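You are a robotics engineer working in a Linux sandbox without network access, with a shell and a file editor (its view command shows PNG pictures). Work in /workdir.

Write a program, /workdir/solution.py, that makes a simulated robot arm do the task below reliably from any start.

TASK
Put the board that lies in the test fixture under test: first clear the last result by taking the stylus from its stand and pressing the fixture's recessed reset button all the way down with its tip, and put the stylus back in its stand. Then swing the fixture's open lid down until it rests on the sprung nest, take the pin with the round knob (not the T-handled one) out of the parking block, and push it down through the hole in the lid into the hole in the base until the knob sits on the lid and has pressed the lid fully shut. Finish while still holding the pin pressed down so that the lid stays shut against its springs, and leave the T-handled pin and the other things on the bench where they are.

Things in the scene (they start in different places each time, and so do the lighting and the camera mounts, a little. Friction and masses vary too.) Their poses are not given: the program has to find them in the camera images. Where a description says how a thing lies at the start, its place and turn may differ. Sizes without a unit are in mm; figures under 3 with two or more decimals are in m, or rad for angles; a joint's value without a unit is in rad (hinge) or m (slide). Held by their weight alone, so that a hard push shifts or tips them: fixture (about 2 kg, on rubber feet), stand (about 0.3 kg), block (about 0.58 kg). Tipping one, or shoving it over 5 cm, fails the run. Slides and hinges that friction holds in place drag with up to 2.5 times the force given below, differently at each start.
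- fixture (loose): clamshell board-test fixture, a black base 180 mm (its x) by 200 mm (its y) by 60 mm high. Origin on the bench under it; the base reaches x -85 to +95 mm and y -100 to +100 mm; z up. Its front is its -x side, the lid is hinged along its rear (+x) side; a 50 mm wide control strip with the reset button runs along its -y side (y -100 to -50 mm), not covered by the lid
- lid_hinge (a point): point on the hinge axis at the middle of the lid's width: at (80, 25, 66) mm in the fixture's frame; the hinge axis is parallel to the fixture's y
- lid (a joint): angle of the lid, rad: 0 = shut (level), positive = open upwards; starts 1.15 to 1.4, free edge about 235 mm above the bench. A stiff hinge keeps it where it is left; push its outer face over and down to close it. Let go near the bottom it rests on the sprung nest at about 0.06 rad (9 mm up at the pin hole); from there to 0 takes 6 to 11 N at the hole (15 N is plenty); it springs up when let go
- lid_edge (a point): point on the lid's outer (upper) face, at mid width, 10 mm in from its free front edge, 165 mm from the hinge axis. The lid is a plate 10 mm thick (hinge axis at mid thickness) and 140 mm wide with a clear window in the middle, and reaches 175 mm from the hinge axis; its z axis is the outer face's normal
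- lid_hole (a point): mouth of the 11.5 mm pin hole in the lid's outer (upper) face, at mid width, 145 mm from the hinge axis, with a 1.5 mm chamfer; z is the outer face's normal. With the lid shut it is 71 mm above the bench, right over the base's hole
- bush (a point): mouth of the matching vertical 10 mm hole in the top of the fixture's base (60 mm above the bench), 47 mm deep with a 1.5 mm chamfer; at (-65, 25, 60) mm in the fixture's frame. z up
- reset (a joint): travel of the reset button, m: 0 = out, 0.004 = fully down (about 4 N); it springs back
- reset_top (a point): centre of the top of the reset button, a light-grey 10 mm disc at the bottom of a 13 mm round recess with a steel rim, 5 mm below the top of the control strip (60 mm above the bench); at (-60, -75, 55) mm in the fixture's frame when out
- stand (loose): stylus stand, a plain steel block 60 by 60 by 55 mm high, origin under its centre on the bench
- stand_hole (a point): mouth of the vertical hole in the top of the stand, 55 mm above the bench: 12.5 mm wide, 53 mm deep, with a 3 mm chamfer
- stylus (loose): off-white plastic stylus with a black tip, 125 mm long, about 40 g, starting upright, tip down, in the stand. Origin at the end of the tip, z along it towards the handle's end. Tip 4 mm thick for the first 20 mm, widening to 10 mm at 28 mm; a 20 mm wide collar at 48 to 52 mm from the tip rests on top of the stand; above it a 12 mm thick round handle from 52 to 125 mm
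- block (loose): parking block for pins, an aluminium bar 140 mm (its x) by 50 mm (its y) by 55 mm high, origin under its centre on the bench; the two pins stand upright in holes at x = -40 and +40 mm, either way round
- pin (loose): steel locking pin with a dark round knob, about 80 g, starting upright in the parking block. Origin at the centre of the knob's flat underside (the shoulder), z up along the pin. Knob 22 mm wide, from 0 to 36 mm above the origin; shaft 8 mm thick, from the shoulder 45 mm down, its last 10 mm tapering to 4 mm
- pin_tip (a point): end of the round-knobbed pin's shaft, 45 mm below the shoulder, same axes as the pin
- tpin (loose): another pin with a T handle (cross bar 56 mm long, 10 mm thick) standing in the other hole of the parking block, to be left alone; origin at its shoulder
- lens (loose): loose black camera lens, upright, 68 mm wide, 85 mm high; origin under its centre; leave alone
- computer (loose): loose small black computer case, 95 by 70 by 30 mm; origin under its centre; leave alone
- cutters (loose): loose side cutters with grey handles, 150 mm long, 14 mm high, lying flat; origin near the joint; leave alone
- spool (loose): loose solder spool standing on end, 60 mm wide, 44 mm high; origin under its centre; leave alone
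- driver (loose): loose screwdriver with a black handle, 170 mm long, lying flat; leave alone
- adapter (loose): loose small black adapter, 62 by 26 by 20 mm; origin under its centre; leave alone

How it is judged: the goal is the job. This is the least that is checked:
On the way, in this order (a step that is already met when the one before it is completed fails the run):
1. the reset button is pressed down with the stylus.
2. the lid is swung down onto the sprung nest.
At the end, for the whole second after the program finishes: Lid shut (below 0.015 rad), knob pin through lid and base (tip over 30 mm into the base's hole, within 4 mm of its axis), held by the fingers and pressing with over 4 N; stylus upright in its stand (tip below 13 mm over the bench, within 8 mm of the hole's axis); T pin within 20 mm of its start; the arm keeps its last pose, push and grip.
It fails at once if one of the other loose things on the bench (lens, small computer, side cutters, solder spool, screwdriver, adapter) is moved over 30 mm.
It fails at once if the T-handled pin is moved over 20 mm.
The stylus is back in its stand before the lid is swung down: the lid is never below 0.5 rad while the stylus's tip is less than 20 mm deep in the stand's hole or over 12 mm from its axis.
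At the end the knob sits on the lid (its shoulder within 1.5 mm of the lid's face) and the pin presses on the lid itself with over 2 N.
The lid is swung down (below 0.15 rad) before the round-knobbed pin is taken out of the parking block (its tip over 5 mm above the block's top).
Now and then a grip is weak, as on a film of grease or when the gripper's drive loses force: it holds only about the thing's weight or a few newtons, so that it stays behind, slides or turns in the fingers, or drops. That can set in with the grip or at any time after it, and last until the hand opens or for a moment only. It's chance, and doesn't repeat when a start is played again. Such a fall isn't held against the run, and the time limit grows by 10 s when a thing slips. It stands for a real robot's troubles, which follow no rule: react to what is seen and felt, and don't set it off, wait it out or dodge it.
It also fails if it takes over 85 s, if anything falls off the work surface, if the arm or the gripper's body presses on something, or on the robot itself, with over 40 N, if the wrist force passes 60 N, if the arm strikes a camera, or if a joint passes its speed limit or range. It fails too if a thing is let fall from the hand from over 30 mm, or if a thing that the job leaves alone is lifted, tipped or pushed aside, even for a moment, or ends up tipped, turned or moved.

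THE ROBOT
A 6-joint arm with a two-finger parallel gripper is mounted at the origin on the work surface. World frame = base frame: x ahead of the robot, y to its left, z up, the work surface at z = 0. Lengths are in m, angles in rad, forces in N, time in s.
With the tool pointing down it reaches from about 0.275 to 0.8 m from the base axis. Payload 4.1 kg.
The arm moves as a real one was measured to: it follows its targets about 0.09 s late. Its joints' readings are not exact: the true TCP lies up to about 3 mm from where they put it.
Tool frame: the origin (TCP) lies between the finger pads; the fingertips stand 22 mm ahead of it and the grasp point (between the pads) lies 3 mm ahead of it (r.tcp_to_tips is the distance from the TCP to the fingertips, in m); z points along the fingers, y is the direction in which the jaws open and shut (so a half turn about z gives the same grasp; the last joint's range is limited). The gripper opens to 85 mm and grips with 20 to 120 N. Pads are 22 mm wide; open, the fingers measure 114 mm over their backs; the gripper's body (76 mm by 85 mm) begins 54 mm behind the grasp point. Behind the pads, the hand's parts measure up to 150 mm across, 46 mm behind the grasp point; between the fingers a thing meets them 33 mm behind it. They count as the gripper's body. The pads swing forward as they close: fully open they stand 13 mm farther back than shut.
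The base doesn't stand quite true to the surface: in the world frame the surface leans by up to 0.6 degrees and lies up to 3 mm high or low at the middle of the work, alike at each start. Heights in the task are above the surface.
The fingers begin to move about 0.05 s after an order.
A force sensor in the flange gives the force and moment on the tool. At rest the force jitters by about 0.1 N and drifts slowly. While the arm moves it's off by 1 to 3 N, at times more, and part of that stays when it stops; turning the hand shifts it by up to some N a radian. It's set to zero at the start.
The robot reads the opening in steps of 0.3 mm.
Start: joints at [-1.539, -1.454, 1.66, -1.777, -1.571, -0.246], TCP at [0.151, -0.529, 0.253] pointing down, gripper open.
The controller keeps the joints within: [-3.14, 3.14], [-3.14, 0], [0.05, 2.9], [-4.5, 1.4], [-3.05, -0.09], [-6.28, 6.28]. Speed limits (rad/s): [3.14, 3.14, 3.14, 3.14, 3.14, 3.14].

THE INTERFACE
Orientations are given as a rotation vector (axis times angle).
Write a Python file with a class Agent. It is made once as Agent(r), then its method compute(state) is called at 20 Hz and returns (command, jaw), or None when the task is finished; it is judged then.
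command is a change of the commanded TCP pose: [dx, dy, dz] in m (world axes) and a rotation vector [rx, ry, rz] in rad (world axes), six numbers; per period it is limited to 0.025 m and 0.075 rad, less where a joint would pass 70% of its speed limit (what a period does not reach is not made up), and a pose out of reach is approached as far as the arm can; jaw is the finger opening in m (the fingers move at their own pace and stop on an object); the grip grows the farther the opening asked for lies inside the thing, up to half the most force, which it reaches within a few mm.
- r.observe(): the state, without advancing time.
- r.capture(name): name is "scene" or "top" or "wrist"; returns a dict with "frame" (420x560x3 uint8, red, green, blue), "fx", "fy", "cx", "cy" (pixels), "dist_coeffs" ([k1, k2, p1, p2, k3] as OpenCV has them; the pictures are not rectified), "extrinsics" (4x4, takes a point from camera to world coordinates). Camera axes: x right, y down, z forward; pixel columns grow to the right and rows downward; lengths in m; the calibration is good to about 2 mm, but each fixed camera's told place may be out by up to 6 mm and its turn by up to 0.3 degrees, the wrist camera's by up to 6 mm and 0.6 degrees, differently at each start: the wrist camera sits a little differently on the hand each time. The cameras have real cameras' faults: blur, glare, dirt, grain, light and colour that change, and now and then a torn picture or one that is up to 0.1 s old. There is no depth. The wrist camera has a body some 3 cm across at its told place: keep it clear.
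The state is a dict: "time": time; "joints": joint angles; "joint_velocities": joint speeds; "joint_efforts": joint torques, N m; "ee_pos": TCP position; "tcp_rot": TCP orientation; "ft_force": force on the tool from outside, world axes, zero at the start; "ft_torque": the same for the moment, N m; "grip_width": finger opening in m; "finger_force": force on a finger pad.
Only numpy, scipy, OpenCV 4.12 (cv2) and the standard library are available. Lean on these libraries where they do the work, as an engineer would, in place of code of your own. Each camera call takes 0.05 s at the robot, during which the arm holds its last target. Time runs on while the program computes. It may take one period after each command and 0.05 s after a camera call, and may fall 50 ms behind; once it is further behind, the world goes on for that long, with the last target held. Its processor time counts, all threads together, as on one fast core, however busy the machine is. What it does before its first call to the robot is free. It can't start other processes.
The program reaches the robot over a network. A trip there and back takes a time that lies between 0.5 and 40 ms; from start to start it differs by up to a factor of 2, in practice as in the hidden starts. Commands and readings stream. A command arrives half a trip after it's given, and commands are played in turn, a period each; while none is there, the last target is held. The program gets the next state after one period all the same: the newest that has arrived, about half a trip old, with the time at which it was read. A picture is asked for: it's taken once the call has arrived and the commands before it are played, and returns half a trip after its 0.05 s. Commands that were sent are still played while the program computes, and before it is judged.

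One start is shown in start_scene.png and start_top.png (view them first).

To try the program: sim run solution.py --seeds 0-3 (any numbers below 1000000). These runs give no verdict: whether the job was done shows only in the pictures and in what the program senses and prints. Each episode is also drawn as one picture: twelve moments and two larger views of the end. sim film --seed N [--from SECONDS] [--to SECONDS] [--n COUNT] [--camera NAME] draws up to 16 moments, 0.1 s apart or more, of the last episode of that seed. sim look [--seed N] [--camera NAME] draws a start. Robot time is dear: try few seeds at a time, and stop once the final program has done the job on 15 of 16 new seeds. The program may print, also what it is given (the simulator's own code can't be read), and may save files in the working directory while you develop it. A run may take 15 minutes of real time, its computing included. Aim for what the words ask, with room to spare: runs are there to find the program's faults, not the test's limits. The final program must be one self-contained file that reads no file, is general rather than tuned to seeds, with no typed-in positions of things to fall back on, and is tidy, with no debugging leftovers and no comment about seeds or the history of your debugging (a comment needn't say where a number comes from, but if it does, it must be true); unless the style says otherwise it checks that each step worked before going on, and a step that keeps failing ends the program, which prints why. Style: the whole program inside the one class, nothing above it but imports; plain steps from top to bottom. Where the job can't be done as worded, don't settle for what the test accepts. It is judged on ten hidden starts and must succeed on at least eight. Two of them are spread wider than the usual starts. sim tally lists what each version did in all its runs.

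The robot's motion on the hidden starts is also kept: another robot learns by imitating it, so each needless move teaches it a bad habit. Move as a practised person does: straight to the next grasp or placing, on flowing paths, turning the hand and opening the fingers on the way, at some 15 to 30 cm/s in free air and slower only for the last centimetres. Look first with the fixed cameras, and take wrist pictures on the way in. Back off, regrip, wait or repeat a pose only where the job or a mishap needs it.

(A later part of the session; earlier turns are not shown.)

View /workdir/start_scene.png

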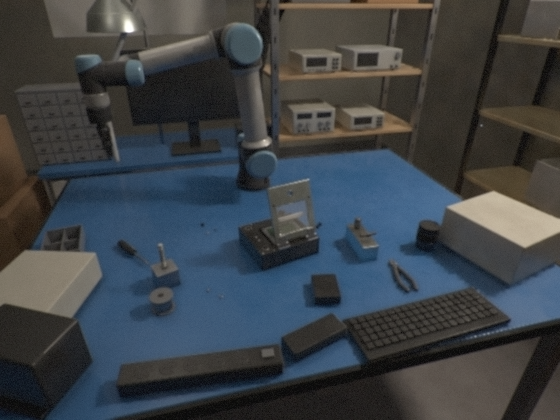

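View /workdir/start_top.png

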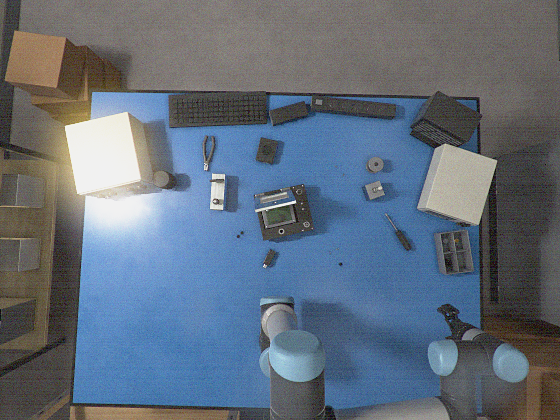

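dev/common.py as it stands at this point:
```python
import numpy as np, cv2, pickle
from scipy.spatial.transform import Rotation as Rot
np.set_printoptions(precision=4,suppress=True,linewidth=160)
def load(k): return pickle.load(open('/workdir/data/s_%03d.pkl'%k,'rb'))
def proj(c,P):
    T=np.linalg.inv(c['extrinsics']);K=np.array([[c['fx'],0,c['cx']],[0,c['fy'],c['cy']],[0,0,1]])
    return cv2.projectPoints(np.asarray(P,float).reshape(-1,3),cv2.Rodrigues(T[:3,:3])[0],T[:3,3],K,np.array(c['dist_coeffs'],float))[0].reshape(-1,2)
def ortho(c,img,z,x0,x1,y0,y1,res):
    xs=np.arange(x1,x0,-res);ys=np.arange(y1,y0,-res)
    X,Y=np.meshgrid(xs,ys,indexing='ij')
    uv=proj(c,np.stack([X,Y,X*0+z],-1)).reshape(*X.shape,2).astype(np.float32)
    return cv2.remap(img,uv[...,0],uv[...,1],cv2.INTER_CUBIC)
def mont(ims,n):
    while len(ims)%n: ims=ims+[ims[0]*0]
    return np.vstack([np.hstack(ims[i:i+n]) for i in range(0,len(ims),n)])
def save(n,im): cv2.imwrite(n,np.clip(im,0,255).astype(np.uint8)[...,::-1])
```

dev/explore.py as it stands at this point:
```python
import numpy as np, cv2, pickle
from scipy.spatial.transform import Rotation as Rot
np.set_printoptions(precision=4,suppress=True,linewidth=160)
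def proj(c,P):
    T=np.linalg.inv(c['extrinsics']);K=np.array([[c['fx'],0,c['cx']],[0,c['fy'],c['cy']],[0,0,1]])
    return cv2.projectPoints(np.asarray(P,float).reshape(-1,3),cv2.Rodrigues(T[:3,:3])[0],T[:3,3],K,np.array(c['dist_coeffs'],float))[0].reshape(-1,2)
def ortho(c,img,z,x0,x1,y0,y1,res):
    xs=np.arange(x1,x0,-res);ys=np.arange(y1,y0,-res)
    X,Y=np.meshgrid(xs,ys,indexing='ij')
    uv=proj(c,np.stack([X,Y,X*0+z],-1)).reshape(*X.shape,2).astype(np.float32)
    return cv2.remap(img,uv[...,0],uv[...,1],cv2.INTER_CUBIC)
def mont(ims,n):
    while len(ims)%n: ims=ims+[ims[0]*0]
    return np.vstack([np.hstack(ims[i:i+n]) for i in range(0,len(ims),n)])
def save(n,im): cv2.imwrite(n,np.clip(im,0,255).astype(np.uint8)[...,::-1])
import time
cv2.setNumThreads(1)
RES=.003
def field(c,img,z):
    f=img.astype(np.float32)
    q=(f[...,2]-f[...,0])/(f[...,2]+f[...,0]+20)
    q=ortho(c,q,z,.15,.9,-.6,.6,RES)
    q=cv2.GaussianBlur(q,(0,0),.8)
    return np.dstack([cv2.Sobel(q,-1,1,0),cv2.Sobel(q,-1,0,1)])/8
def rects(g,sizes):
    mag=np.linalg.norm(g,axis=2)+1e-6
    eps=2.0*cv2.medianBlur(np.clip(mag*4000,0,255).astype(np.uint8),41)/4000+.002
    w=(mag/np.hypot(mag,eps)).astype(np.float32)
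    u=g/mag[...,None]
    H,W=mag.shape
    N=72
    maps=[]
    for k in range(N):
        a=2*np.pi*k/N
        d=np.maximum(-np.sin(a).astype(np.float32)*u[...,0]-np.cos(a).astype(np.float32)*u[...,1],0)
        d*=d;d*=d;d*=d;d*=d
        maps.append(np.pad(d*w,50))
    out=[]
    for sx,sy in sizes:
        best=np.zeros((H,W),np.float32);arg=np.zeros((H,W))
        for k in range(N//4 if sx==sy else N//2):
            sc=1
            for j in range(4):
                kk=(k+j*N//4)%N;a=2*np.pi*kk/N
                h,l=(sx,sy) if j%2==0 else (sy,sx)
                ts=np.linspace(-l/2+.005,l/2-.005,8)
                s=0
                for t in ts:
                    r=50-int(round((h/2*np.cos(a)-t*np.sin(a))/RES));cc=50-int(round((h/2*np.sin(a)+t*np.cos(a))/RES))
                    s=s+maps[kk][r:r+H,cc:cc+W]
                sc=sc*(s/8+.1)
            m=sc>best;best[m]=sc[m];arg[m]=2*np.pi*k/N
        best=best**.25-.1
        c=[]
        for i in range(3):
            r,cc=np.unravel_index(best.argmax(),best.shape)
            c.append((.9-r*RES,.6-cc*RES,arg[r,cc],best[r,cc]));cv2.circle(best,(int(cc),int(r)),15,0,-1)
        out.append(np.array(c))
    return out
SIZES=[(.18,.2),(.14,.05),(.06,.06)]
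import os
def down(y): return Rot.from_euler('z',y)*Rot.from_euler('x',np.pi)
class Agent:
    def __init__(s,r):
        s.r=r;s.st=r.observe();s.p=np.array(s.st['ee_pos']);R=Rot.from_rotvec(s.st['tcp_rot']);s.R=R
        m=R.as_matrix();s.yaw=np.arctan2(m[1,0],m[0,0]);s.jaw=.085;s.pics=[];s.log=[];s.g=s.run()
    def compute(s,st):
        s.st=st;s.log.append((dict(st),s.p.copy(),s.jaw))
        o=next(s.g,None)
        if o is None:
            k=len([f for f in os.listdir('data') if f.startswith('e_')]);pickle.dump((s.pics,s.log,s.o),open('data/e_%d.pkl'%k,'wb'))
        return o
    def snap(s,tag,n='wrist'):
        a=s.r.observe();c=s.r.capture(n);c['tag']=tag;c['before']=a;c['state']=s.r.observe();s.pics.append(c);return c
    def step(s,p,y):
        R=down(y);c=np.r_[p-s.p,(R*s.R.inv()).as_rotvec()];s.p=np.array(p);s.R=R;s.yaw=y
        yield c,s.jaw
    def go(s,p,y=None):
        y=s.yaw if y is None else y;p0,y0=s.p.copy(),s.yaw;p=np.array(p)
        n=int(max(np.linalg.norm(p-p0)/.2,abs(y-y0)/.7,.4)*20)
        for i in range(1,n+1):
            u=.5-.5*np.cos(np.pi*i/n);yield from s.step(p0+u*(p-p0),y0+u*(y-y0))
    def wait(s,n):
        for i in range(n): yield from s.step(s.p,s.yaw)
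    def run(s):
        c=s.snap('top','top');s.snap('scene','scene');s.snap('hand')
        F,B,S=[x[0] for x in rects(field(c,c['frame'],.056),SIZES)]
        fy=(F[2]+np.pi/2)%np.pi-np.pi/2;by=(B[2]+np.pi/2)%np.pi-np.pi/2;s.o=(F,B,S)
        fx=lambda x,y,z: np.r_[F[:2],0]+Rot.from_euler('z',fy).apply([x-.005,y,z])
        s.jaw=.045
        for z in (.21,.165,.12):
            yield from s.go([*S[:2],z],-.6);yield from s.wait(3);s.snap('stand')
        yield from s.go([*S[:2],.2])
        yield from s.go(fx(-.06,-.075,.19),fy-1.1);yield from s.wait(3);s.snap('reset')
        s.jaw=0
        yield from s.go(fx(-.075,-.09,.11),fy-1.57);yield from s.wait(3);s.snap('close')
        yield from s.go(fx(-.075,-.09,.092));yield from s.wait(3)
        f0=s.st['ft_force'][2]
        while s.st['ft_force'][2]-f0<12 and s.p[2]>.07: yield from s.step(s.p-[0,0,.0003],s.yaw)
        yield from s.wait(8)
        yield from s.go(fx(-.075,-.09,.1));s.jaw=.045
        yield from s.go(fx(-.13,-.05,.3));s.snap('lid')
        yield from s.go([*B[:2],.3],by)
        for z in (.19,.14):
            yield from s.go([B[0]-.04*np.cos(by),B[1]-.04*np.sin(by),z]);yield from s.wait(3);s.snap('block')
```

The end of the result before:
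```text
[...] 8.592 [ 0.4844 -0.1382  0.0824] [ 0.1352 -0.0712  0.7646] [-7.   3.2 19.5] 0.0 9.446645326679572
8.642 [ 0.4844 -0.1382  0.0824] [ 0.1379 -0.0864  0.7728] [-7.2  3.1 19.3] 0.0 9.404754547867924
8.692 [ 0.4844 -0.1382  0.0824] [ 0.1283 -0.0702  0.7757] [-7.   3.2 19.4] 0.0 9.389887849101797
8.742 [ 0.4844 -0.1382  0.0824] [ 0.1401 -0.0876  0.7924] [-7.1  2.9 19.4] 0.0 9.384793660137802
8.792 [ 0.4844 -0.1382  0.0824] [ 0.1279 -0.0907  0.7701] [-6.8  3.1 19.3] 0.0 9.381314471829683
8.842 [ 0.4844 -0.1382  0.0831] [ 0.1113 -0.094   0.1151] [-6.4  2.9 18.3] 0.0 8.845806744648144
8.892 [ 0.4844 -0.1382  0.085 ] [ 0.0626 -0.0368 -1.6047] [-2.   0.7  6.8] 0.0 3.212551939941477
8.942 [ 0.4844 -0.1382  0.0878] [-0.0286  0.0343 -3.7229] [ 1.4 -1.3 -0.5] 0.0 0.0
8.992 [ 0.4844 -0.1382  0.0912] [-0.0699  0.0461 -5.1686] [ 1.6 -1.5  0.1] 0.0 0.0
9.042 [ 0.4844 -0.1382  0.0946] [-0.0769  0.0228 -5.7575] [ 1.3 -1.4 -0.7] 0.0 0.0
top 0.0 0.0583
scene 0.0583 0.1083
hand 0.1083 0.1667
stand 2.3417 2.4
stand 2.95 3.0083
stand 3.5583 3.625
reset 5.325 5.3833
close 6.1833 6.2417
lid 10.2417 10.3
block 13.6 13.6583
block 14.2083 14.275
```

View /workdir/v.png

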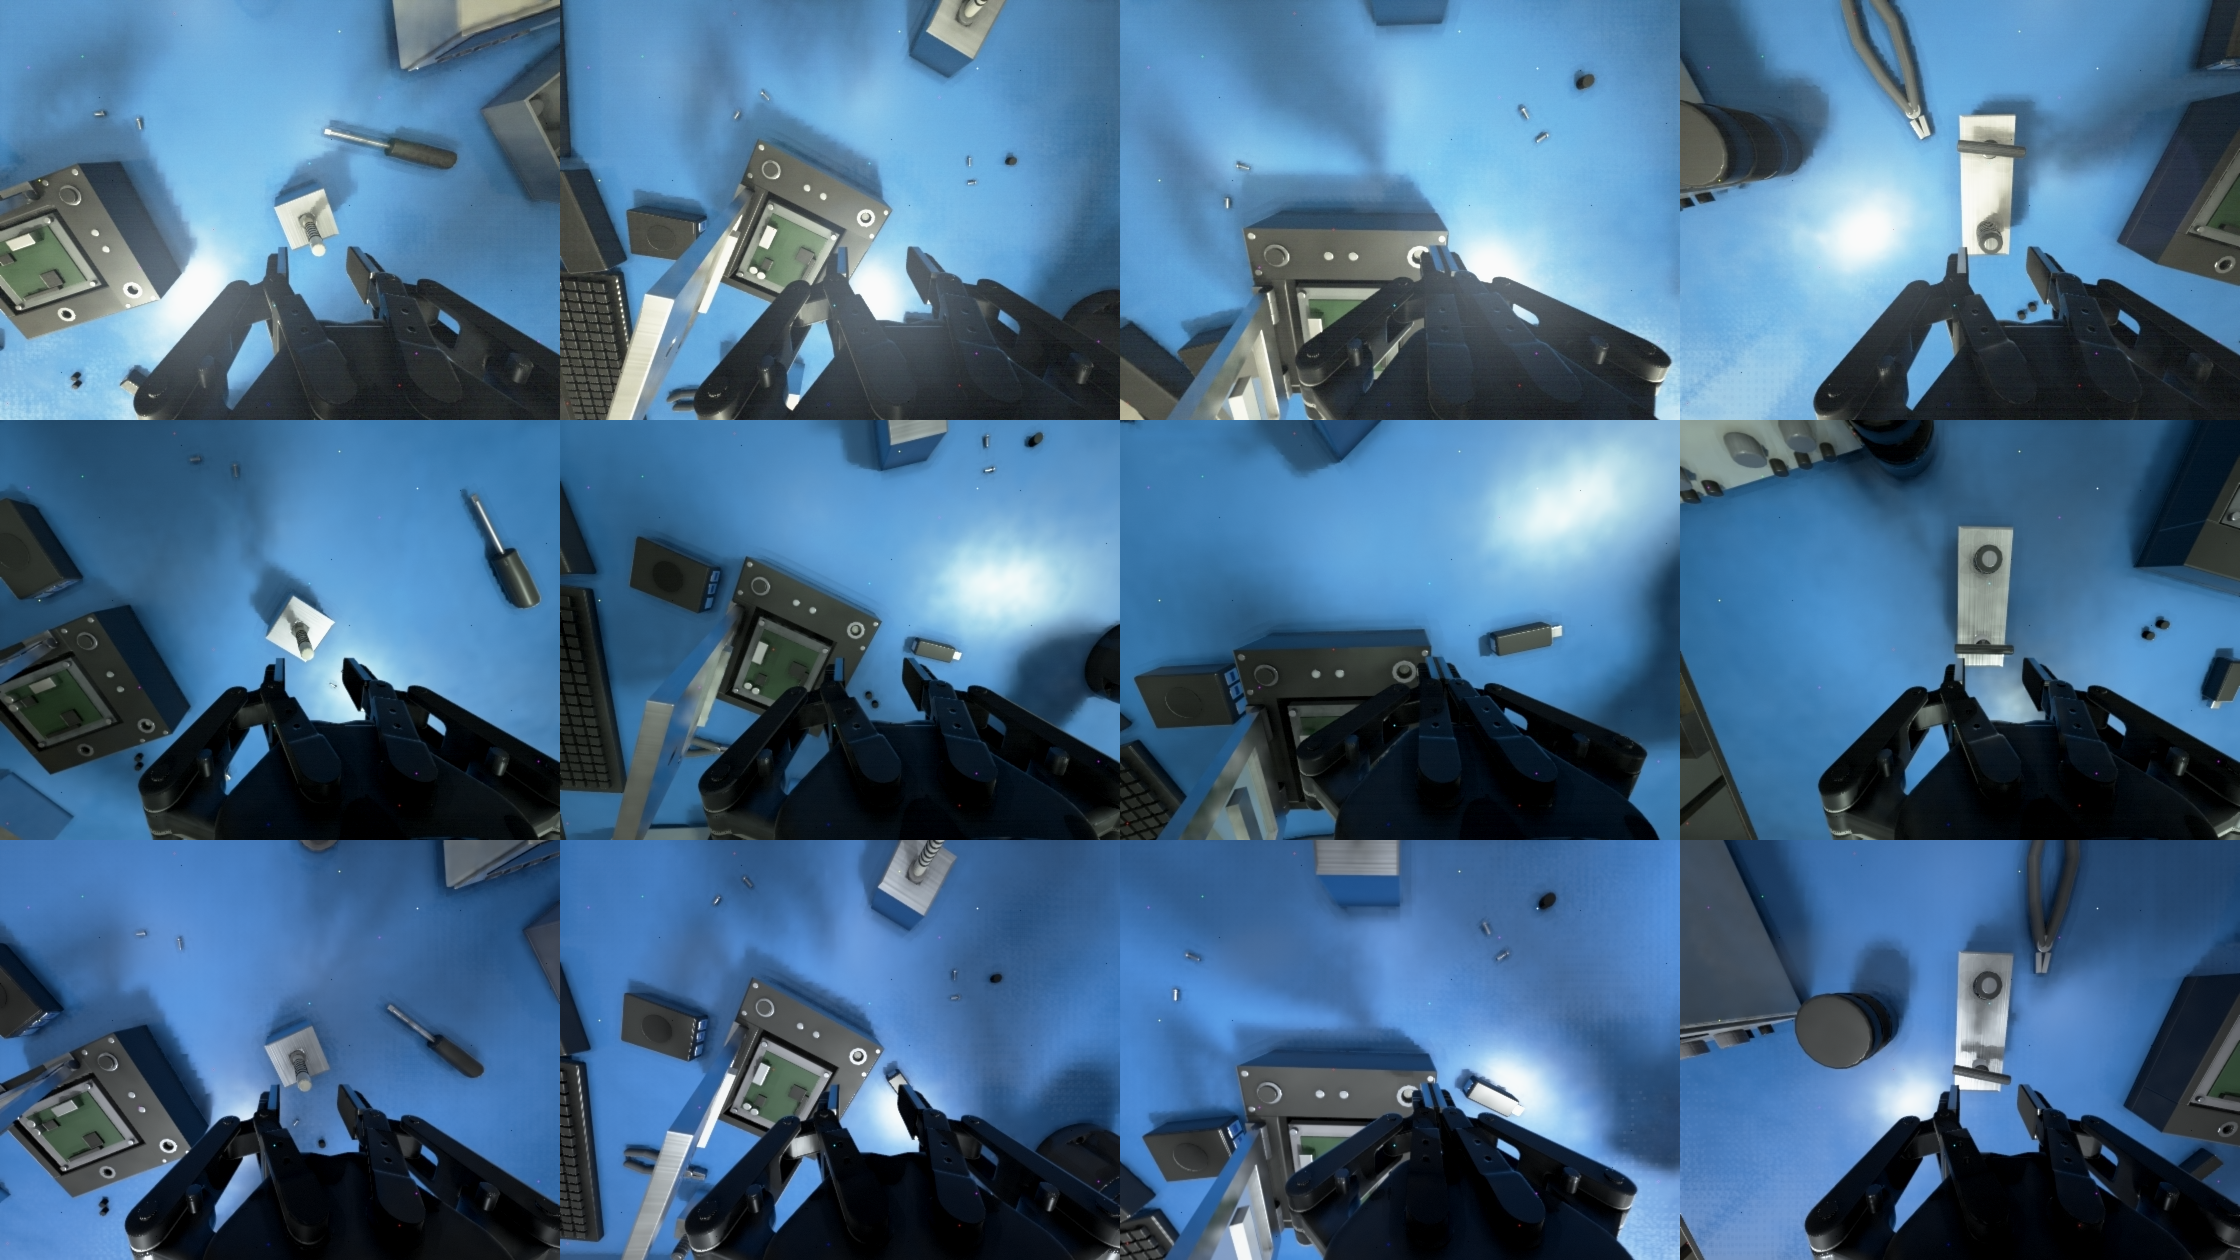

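```bash
cd /workdir/dev; python3 -c "
from common import *
ims=[]
for k in range(3):
    P,L,o=pickle.load(open('../data/e_%d.pkl'%k,'rb'))
    for i,(x,y) in ((4,(225,130)),(4,(20,190)),(6,(180,120)),(10,(230,105))):
        ims.append(cv2.resize(P[i]['frame'][y:y+155,x:x+155],None,fx=3,fy=3,interpolation=cv2.INTER_CUBIC))
    print([ (round(s['ee_pos'][2],4),s['ft_force'][2].round(1)) for s,p,j in L if s['ft_force'][2]>4][:3])
    for c in P[8:9]:
        T=np.array([.0726,-.022,-.1202])
        for s in (c['before'],c['state']): print(s['ee_pos']+Rot.from_rotvec(s['tcp_rot']).apply(T),c['extrinsics'][:3,3])
save('../v.png',mont(ims,4))
"
```

View /workdir/v.png

```text
[(np.float64(0.0833), np.float64(9.0)), (np.float64(0.0832), np.float64(14.3)), (np.float64(0.0831), np.float64(19.1))]
[ 0.4452 -0.1623  0.4163] [ 0.445  -0.1622  0.4169]
[ 0.4445 -0.1615  0.4193] [ 0.445  -0.1622  0.4169]
[(np.float64(0.0839), np.float64(8.7)), (np.float64(0.0838), np.float64(15.1)), (np.float64(0.0837), np.float64(20.0))]
[ 0.406  -0.0001  0.4168] [ 0.4068 -0.0011  0.4132]
[0.4055 0.0005 0.4193] [ 0.4068 -0.0011  0.4132]
[(np.float64(0.0836), np.float64(4.3)), (np.float64(0.0834), np.float64(12.4)), (np.float64(0.0833), np.float64(18.8))]
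[ 0.4086 -0.1261  0.4163] [ 0.409  -0.1267  0.4141]
[ 0.4078 -0.1253  0.4195] [ 0.409  -0.1267  0.4141]
```

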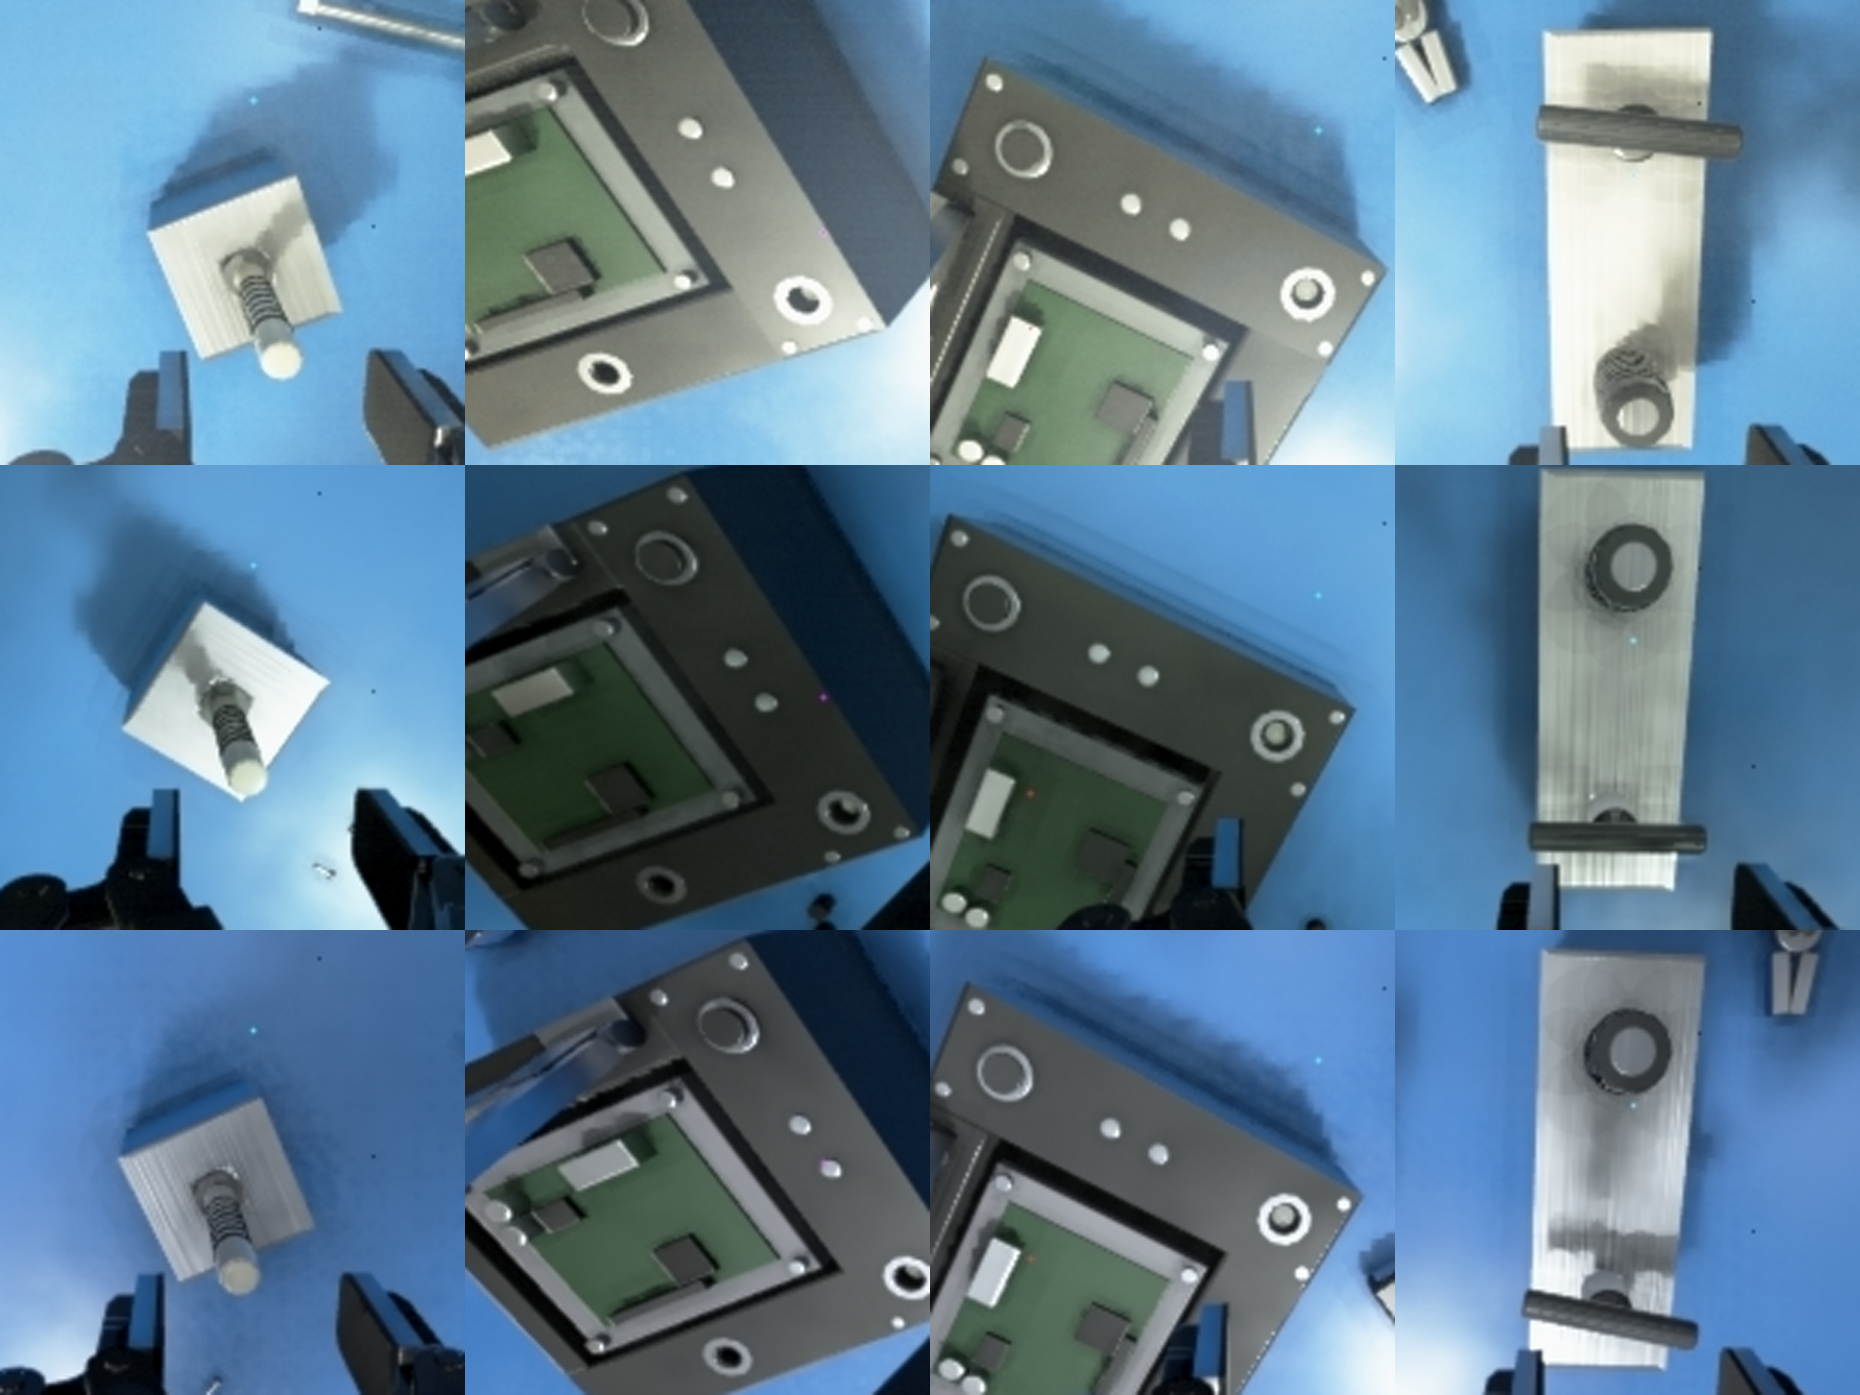

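```bash
cd /workdir/dev; cat > hand.py <<'E'
from common import *
from scipy.optimize import least_squares
from scipy.ndimage import map_coordinates
D=[load(k) for k in range(30)]
s=D[0]['state'];T=np.eye(4);T[:3,:3]=Rot.from_rotvec(s['tcp_rot']).as_matrix();T[:3,3]=s['ee_pos'];c=D[0]['wrist'][0];M=np.linalg.inv(T)@c['extrinsics']
def pr(m,P):
    R=Rot.from_rotvec(m[3:]).as_matrix()@M[:3,:3];q=(P-M[:3,3]-m[:3])@R
    return q[:,:2]/q[:,2:]*[c['fx'],c['fy']]+[c['cx'],c['cy']]
G=[np.median([x['frame'][...,2] for x in d['wrist']],0).astype(np.float32) for d in D]
# corner features tracked by template from start 4
pts=np.array([[255.5,244],[376,243.6],[374,264.5],[301.8,300.2],[373.2,300]])
U=[]
for g in G:
    u=[]
    for p in pts:
        x,y=p.round().astype(int);t=G[4][y-5:y+6,x-7:x+8];r=cv2.matchTemplate(g[y-25:y+26,x-27:x+28],t,cv2.TM_CCOEFF_NORMED)
        r=cv2.resize(r,None,fx=10,fy=10,interpolation=cv2.INTER_CUBIC);_,v,_,l=cv2.minMaxLoc(r);u.append(p+(np.array(l)+.5)/10-.5-20)
    U.append(u)
U=np.array(U);print(np.median(U,0),U.std(0))
def mod(g):
    zt,xp,zp,wp=g
    return np.array([[.011,-.0426,zt],[.011,.0426,zt],[-.011,.0426,zt],[xp,-wp,zp],[xp,wp,zp]])
sg=np.array([.003]*3+[.005]*3)
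def res(x):
    return np.concatenate([np.r_[((pr(m,mod(x[:4]))-u)/.3).ravel(),m/sg] for m,u in zip(x[4:].reshape(-1,6),U)])
r=least_squares(res,np.r_[.009,.03,-.06,.014,np.zeros(180)],loss='soft_l1',x_scale=.003)
print(r.x[:4]);m=r.x[4:].reshape(-1,6);print(m*1000,m.mean(0)*1000,m.std(0)*1000);print(np.median(r.fun.reshape(30,-1),0)*.3,r.fun.reshape(30,-1).std(0)*.3)
np.save('m0.npy',r.x)
E
python3 hand.py
```

```text
[[254.8  250.2 ]
 [379.55 250.65]
 [377.25 272.1 ]
 [303.2  314.15]
 [376.3  314.45]] [[3.3742 3.8354]
 [3.873  3.9281]
 [3.7113 4.1241]
 [5.4157 6.458 ]
 [6.7079 6.8363]]
[ 0.0065  0.0121 -0.0525  0.0152]
[[ 4.4097 -3.163   0.7997 -2.6644  0.9937  5.2197]
 [ 3.8543  2.9598  0.0015 -2.118  -0.046   4.2311]
 [ 6.0044 -1.1836 -1.6499  4.6551 -0.5563  0.3388]
 [ 0.6758 -1.3941  1.7868 -1.5735  1.7336  3.554 ]
 [ 0.012  -1.02   -5.3263 -2.4315  1.2895  4.9308]
 [-2.6169 -2.2304 -3.0764  2.5312 -0.826   0.7493]
 [ 1.0451 -2.7518  3.2453 -0.7337  3.0973  4.2866]
 [ 1.2753  1.2267  0.3099  1.02    2.31    6.4638]
 [ 2.8851  1.2392  0.5432  4.1588 -0.6066 -3.7784]
 [ 1.9027 -2.6111  0.818   6.2017 -2.784   4.5071]
 [ 5.0515  2.0217 -3.65   -5.8369 -0.4731  1.5028]
 [ 6.3136 -1.4177 -2.8664  7.7519 -0.0457  3.6476]
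 [-0.3837 -1.0815  2.0534 -1.6256  1.2578  1.1105]
 [ 2.0186 -3.2186  1.8782  5.1905 -2.741   2.3124]
 [ 3.9167 -2.4979  0.4014 -0.6523 -0.0792  3.3425]
 [ 0.0289  3.9197  2.4798 -3.1418  3.6543  2.1748]
 [ 4.519   0.962   0.7355  3.8594  4.0951  9.3289]
 [-1.7637  0.4901  3.0209  6.3973 -2.6461 -1.2227]
 [ 4.929   0.6317  0.3975  3.1858  3.7132 38.4192]
 [ 3.7741  1.8747 -1.0457  1.878  -3.1251 -2.214 ]
 [ 0.9812 -1.5013  1.0936 -2.7839  2.1288  4.1668]
 [-0.2659 -0.4387  0.816   5.2892 -2.081   1.6494]
 [ 3.825  -1.0718 -2.3128  1.5941 -2.5036  6.2777]
 [ 2.8143 -0.5569  2.6773  4.9288  2.6092  9.8755]
 [-2.5889  3.2258 -2.7739 -4.8516 -3.4997  6.1971]
 [ 4.3294  2.3303 -0.0754 -3.7628 -2.3937  5.5655]
 [ 5.6974 -0.1579 -0.2677 -3.623   2.6828  3.1549]
 [ 1.4661 -3.4101 -2.6907  5.8987 -2.2351  4.3088]
 [-0.2223  2.0612 -2.6855  3.0669 -6.9606  2.4374]
 [ 4.3458 -1.1795  1.0725 -1.2976  3.852   8.9225]] [ 2.2744 -0.2648 -0.143   1.017  -0.0062  4.7154] [2.4948 2.0396 2.1574 3.8173 2.6777 6.9725]
[ 0.0602 -0.1159  0.4945 -0.3175 -1.2196  5.8778 -0.0033  0.1834 -0.0143 -0.2241  0.2416 -0.0788  0.0399  0.0784 -0.0038  0.2344] [0.2447 0.0908 0.3539 0.8317 0.2934 1.175  0.0846 0.1467 3.3676 3.6073 0.2495 0.204  0.2157 0.229  0.1607 0.4183]
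```

```bash
cd /workdir; python3 - <<'E'
s=open('dev/explore.py').read()
s=s[:s.index("        s.jaw=.045\n        for z")]+'''
        yield from s.go([B[0]-.1,B[1],.3])
        for y,z in ((-2.4,.17),(-1.4,.14),(-.4,.26),(.6,.14),(1.6,.26),(2.6,.15)):
            o=.035*np.array([np.cos(y),np.sin(y)])
            yield from s.go([*(B[:2]-o),z],y);yield from s.wait(5);s.snap('cal')
'''
open('dev/cal.py','w').write(s)
E
for s in 4 10 15 24; do sim run dev/cal.py --seeds $s|head -2; done
cat > dev/vis.py <<'E'
from common import *
from scipy.optimize import least_squares
from scipy.ndimage import map_coordinates
def seg(a,b,n):
    a,b=np.array(a,float),np.array(b,float);t=(np.arange(n)+.5)/n
    return np.c_[a+t[:,None]*(b-a),np.tile((b-a)/np.linalg.norm(b-a),(n,1))]
def rect(x0,x1,y0,y1,z,n=12):
    C=[(x0,y0,z),(x1,y0,z),(x1,y1,z),(x0,y1,z)]
    return np.vstack([seg(C[i-1],C[i],n) for i in range(4)])
def edges(img,f,E,reach):
    u=f(E[:,:3]);t=f(E[:,:3]+1e-4*E[:,3:6])-u;n=np.c_[-t[:,1],t[:,0]];n/=np.linalg.norm(n,axis=1)[:,None]
    s=np.arange(-reach-1,reach+1.01,.25);p=(u[:,None]+s[None,:,None]*n[:,None]).astype(np.float32)
    pr=cv2.remap(img,p[...,0],p[...,1],cv2.INTER_CUBIC);g=np.linalg.norm(pr[:,4:]-pr[:,:-4],axis=2);s=s[2:-2]
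    k=g.argmax(1);w=np.maximum(g-.6*g.max(1)[:,None],0)*(abs(s[None]-s[k][:,None])<1.3)+1e-9
    return u+n*((w*s).sum(1)/w.sum(1))[:,None],n
def pose(s):
    T=np.eye(4);T[:3,:3]=Rot.from_rotvec(s['tcp_rot']).as_matrix();T[:3,3]=s['ee_pos'];return T
d=load(0);c0=d['wrist'][0];M=np.linalg.inv(pose(d['state']))@c0['extrinsics']
def pr(m,P):
    R=Rot.from_rotvec(m[3:6]).as_matrix()@M[:3,:3];q=(P-M[:3,3]-m[:3])@R
    q=q[:,:2]/q[:,2:]
    if len(m)>6: q=q*(1+m[6]+m[7]*(q**2).sum(1)[:,None])
    return q*[c0['fx'],c0['fy']]+[c0['cx'],c0['cy']]
sm=lambda f: cv2.GaussianBlur(f.astype(np.float32),(0,0),.7)
if __name__=='__main__':
  m0=np.load('m0.npy')[4:].reshape(-1,6);out={}
  for k,seed in zip(range(3,7),(4,10,15,24)):
    P,L,(F,B,S)=pickle.load(open('../data/e_%d.pkl'%k,'rb'));P=P[3:]
    E=rect(-.07,.07,-.025,.025,.055,20)
    def f(x,c,p):
        p=p+x[12]*np.c_[np.sign(p[:,0])*(abs(p[:,0])>.0699),np.sign(p[:,1])*(abs(p[:,1])>.0249),0*p[:,0]]
        w=Rot.from_rotvec([*x[9:11],0]).apply(Rot.from_euler('z',x[11]).apply(p))+x[6:9];T=pose(c['state']);return pr(x[:6],(w-T[:3,3])@T[:3,:3])
    x=np.r_[m0[seed],B[:2],.0015,0,0,B[2],0]
    for reach in (10,8,5,3,2,2):
        ob=[edges(sm(c['frame']),lambda p:f(x,c,p),E,reach) for c in P]
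        r=least_squares(lambda x:np.r_[np.concatenate([((f(x,c,E[:,:3])-u)*n).sum(1) for c,(u,n) in zip(P,ob)]),(x[2]-m0[seed][2])*1000],x,loss='cauchy',f_scale=reach/6,x_scale=.003);x=r.x
    print(seed,x[:6]*1000,m0[seed]*1000,x[8:]*1000,(x[6:8]-B[:2])*1000,np.median(abs(r.fun)));out[seed]=x[:6]
  pickle.dump(out,open('mt.pkl','wb'))
E
cd dev; python3 vis.py
```

```text
seed 4: ran (16.79 s, 0.26 s of it while the program computed)
  peaks (forces smoothed over 0.04 s; joint_speed as a share of its limit): {'wrist_N': 0.47, 'joint_speed': 0.41}
seed 10: ran (16.62 s, 0.23 s of it while the program computed)
  peaks (forces smoothed over 0.04 s; joint_speed as a share of its limit): {'wrist_N': 0.47, 'joint_speed': 0.37}
seed 15: ran (16.76 s, 0.28 s of it while the program computed)
  peaks (forces smoothed over 0.04 s; joint_speed as a share of its limit): {'wrist_N': 0.46, 'joint_speed': 0.4}
seed 24: ran (16.65 s, 0.27 s of it while the program computed)
  peaks (forces smoothed over 0.04 s; joint_speed as a share of its limit): {'wrist_N': 0.46, 'joint_speed': 0.39}
4 [  7.7455  24.9875  -5.3261  -7.0199  -1.7247 657.3575] [ 0.012  -1.02   -5.3263 -2.4315  1.2895  4.9308] [  -2.0938   11.6233   -7.7346 -673.3686    0.9606] [4.348  2.6558] 0.16137548629736012
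10 [ -85.34     13.3435   -3.65     11.8044  -15.2162 3786.1913] [ 5.0515  2.0217 -3.65   -5.8369 -0.4731  1.5028] [   -2.8291    -2.6389     6.7472 -3822.2706     1.0214] [-2.5151 -0.2837] 0.1731859987347448
15 [  -8.5596  -11.5784    2.48    -13.7958    6.357  -340.5511] [ 0.0289  3.9197  2.4798 -3.1418  3.6543  2.1748] [ -5.3278   7.7653   1.2149 578.9596   1.3434] [-1.771  -1.9121] 0.15504104958099824
24 [ -21.5423  -16.1781   -2.7739  -11.5323   -2.6928 -635.1345] [-2.5889  3.2258 -2.7739 -4.8516 -3.4997  6.1971] [ -3.0082  26.414  -15.8204 997.2574   1.4204] [9.9962 0.7162] 0.19163164468910096
```

```bash
cd /workdir/dev; cat > cal2.py <<'E'
from vis import *
m0=np.load('m0.npy')[4:].reshape(-1,6);ims=[]
for mode in (2,1,0):
  out={}
  for k,seed in zip(range(3,7),(4,10,15,24)):
    P,L,(F,B,S)=pickle.load(open('../data/e_%d.pkl'%k,'rb'));P=P[3:]
    E=rect(-.07,.07,-.025,.025,.055,20)
    def f(x,c,p):
        p=p+x[12]*np.c_[np.sign(p[:,0])*(abs(p[:,0])>.0699),np.sign(p[:,1])*(abs(p[:,1])>.0249),0*p[:,0]]
        w=Rot.from_rotvec([*x[9:11],0]).apply(Rot.from_euler('z',x[11]).apply(p))+x[6:9];T=pose(c['state']);return pr(np.r_[x[:6],x[13:]],(w-T[:3,3])@T[:3,:3])
    x=np.r_[m0[seed],B[:2],.0015,0,0,B[2],0,0,0]
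    for reach in (10,8,5,3,2,2):
        ob=[edges(sm(c['frame']),lambda p:f(x,c,p),E,reach) for c in P]
        r=least_squares(lambda x:np.r_[np.concatenate([((f(x,c,E[:,:3])-u)*n).sum(1) for c,(u,n) in zip(P,ob)]),np.tile(np.r_[(x[[2,5]]-m0[seed][[2,5]]),x[13]*(mode<2),x[14]*(mode<2),x[12]*(mode==1)]*1000,100)],x,loss='soft_l1',f_scale=reach/10,x_scale=.003,max_nfev=20);x=r.x
    print(seed,x[:6]*1000,x[8:]*1000,np.median(abs(r.fun[:480])));out[seed]=x[:6]
    if mode==0:
      for c in P:
        u=f(x,c,E[:,:3]);o=(u.mean(0)-85).astype(int);im=cv2.resize(c['frame'][o[1]:o[1]+170,o[0]:o[0]+170],None,fx=2,fy=2)
        for p in u: cv2.circle(im,tuple(((p-o+.5)*2).astype(int)),0,(255,0,0),-1)
        ims.append(im)
pickle.dump(out,open('mt.pkl','wb'));save('../v.png',mont(ims,6))
E
python3 cal2.py
```

View /workdir/v.png

```text
4 [-0.1627 -3.0757 -5.3263 -6.7242  0.129   4.9308] [ -0.1008  14.8617  -0.1503 -20.8183   0.8973  -3.6754 -21.6798] 0.18779523604837278
10 [ 5.1537  0.2652 -3.65   -9.1697 -4.8126  1.5028] [  0.281    2.3499   1.3461 -37.0305   1.0987 -16.6672  18.7602] 0.17154200558464355
15 [-0.3068  1.7863  2.4798 -7.3154 -0.6921  2.1748] [  2.6525   9.5831  -5.4192 237.0263   1.4312 -36.7549 -20.6865] 0.1387294769252548
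24 [-2.5426  1.3646 -2.7739 -8.4417 -8.5912  6.1971] [  0.8767   8.7793 -23.853  355.8203   1.4418 -13.3623 -28.9941] 0.17448603517413555
4 [-1.1173 -2.9975 -5.3263 -7.374   4.0677  4.9308] [  1.2175  22.882   -7.6494 -22.0253   0.2248   0.0001  -0.0005] 0.2816452379319072
10 [ 3.7327  0.461  -3.65   -9.3419  1.6003  1.5028] [  0.307    6.8666  -1.8513 -35.4209   0.2141  -0.0002  -0.0001] 0.275385746208948
15 [-0.8514  1.8221  2.4798 -8.4611  9.5194  2.1748] [ -2.8586  15.8027  -3.9887 235.2732   0.4237  -0.0013  -0.0004] 0.3177510982094139
24 [-2.9808  2.1011 -2.7739 -6.8342 -4.2996  6.1971] [  0.2927   1.7696 -33.5793 355.2103   0.4564   0.0003  -0.0006] 0.26771096138763695
4 [ 0.0421 -3.1663 -5.3263 -7.1148  1.218   4.9308] [ -1.7411  16.6269  -0.1851 -21.1976   0.9162  -0.0002  -0.0002] 0.17294387924677906
10 [ 5.5685  0.1833 -3.65   -9.4982 -3.044   1.5028] [ -2.5157   3.535   -1.657  -37.4394   0.9797  -0.0012   0.0002] 0.1844584229580944
15 [  0.814    0.5371   2.4798 -12.809    4.7477   2.1748] [ -5.5152   8.8277  -3.6604 235.91     1.3433  -0.0023  -0.    ] 0.1727652939233129
24 [ -2.0388   0.943   -2.7739 -10.1736  -5.5842   6.1971] [ -3.128   10.6893 -26.728  355.6098   1.4377  -0.0008  -0.0005] 0.19754894815793594
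```

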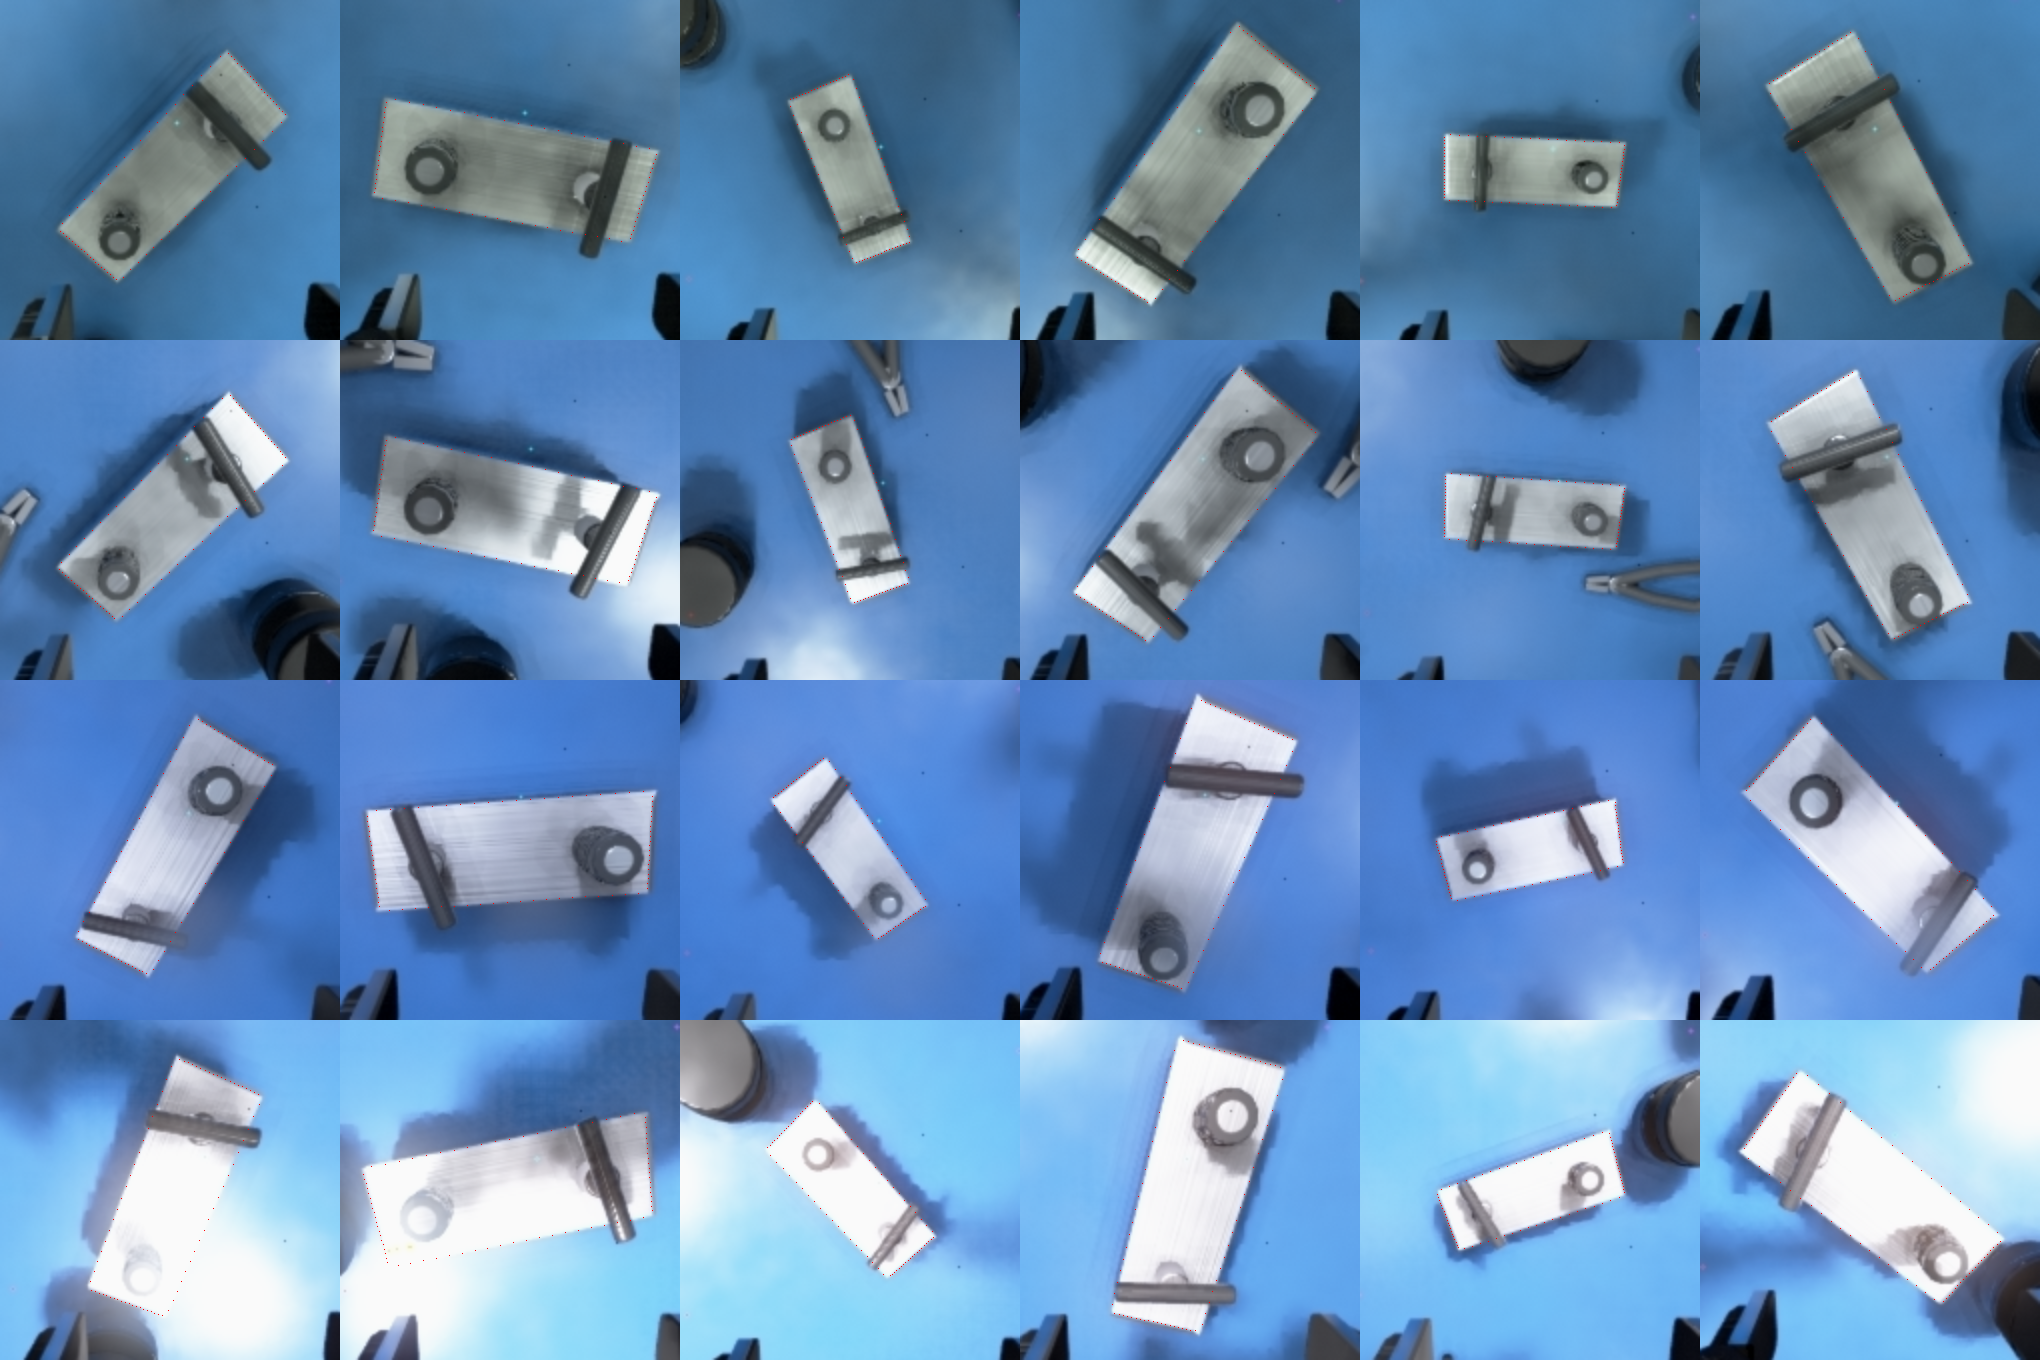

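```bash
cd /workdir/dev; sed -e "s/sm(c\['frame'\])/sm((c['frame']\/255.)**2.2)/" -e 's/in (2,1,0)/in (2,0)/' cal2.py > cal3.py; python3 cal3.py
cat > hand2.py <<'E'
from vis import *
m=np.load('m0.npy')[4:].reshape(-1,6).copy();m[18,5]=.004
I=[sm(np.median([x['frame'] for x in load(k)['wrist']],0)) for k in range(30)]
def mod(g):
    zt,yi,yo,xf,xp,zp,wp=g;S=[]
    for s in (-1,1):
        S+=[seg((.011,s*.044,zt),(.011,s*.0485,zt),4),seg((.009,s*yi,zt),(-.004,s*yi,zt),6),seg((.011,s*yo,zt-.001),(.011,s*yo,zt-.008),4),
        seg((xp,s*.009,zp),(xp,s*.014,zp),5),seg((xp,s*wp,zp-.0005),(xp,s*wp,zp-.002),3)]
    return np.vstack(S+[seg((xf,yi,zt-.004),(xf,yi,zt-.02),6)])
g=np.array([.0065,.0426,.0496,-.011,.0121,-.0525,.0152]);sg=np.array([.004]*3+[.004]*3)
for reach in (3,2,2):
    ob=[edges(im,lambda p:pr(mm,p),mod(g),reach) for im,mm in zip(I,m)]
    def res(x):
        P=mod(x[:7])[:,:3]
        return np.r_[np.concatenate([np.r_[((pr(mm,P)-u)*n).sum(1)/.4,(mm-[.0022,0,0,0,0,0])/sg] for mm,(u,n) in zip(x[7:].reshape(-1,6),ob)])]
    r=least_squares(res,np.r_[g,m.ravel()],loss='soft_l1',x_scale=.003,max_nfev=15);g=r.x[:7];m=r.x[7:].reshape(-1,6)
print(g*1000,m.mean(0)*1000,m.std(0)*1000);print(m[[4,10,15,24]]*1000);f=r.fun.reshape(30,-1)[:,:-6]*.4;print(f.mean(0).round(2),f.std(0).round(2))
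E
python3 hand2.py
```

```text
4 [ 0.0187 -3.1444 -5.3263 -6.5236 -0.942   4.9308] [ -0.2548  13.2929  -1.0928 -20.6848   0.8678  -7.4852 -20.4598] 0.15120175460586743
10 [ 5.4211  0.3094 -3.65   -8.857  -6.112   1.5028] [  0.4134   7.7712   0.1139 -37.4434   0.9799 -16.5488   6.7411] 0.16851139638573653
15 [-0.3864  1.8081  2.4798 -7.2542 -0.9146  2.1748] [  3.1223   7.7702  -5.0811 236.8714   1.3158 -38.0293 -24.5446] 0.13889442068153815
24 [-2.4751  1.2735 -2.7739 -8.6687 -9.6262  6.1971] [  1.3518  14.9242 -19.6709 355.7725   1.3824 -15.2406 -40.0175] 0.1693935051391101
4 [ 0.4322 -3.2399 -5.3263 -6.934   0.4062  4.9308] [ -2.8026  13.8612  -0.6294 -20.9852   0.8913  -0.0004  -0.0003] 0.14817767372166907
10 [ 5.6633  0.0995 -3.65   -9.7021 -3.2989  1.5028] [ -2.6962   6.7437  -0.7098 -37.4015   0.8714  -0.0014   0.0002] 0.17663343071622245
15 [  0.884    0.5766   2.4798 -12.6915   4.509    2.1748] [ -5.4333   7.9284  -3.1675 236.0576   1.2326  -0.0023  -0.0001] 0.1710440475907361
24 [ -1.7389   0.7306  -2.7739 -10.8411  -6.2276   6.1971] [ -3.7003  19.5758 -24.1134 355.5797   1.4252  -0.0006  -0.0008] 0.19292977785103013
[  5.119   41.8683  49.2631  -8.6301  11.4234 -52.5127  15.2659] [ 1.5987 -0.4768 -0.1166 -1.4092  0.0905  1.3832] [2.5034 2.1097 2.3193 4.1779 3.673  4.0847]
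[[-0.486  -0.7454 -5.6946 -1.9488  1.5192  6.1381]
 [ 4.3007  2.2533 -3.8348 -6.5935  0.081   3.6332]
 [-0.9543  3.8194  2.08   -5.6186  6.9601  0.8156]
 [-3.3444  3.3319 -2.8795 -5.604  -2.9356  5.8097]]
[-0.   -0.05 -0.05 -0.02 -0.14 -0.15 -0.15 -0.17 -0.2  -0.22  0.3   0.3   0.28  0.3  -0.03 -0.05 -0.07 -0.07 -0.08  0.1   0.01 -0.11 -0.13 -0.37 -0.41 -0.34
 -0.16 -0.17 -0.19 -0.17 -0.18 -0.16  0.43  0.56  0.7   0.72 -0.07 -0.08 -0.06 -0.04 -0.06 -0.   -0.01  0.01  0.02  0.01  0.03 -0.   -0.01 -0.  ] [0.06 0.07 0.08 0.07 0.1  0.09 0.07 0.09 0.11 0.11 0.12 0.1  0.12 0.11 0.11 0.1  0.1  0.1  0.1  0.08 0.1  0.13 0.19 0.25 0.44 0.47 0.08 0.09 0.09 0.1  0.08
 0.12 0.7  0.76 0.6  0.59 0.12 0.12 0.13 0.11 0.15 0.14 0.13 0.12 0.15 0.16 0.16 0.14 0.15 0.14]
```

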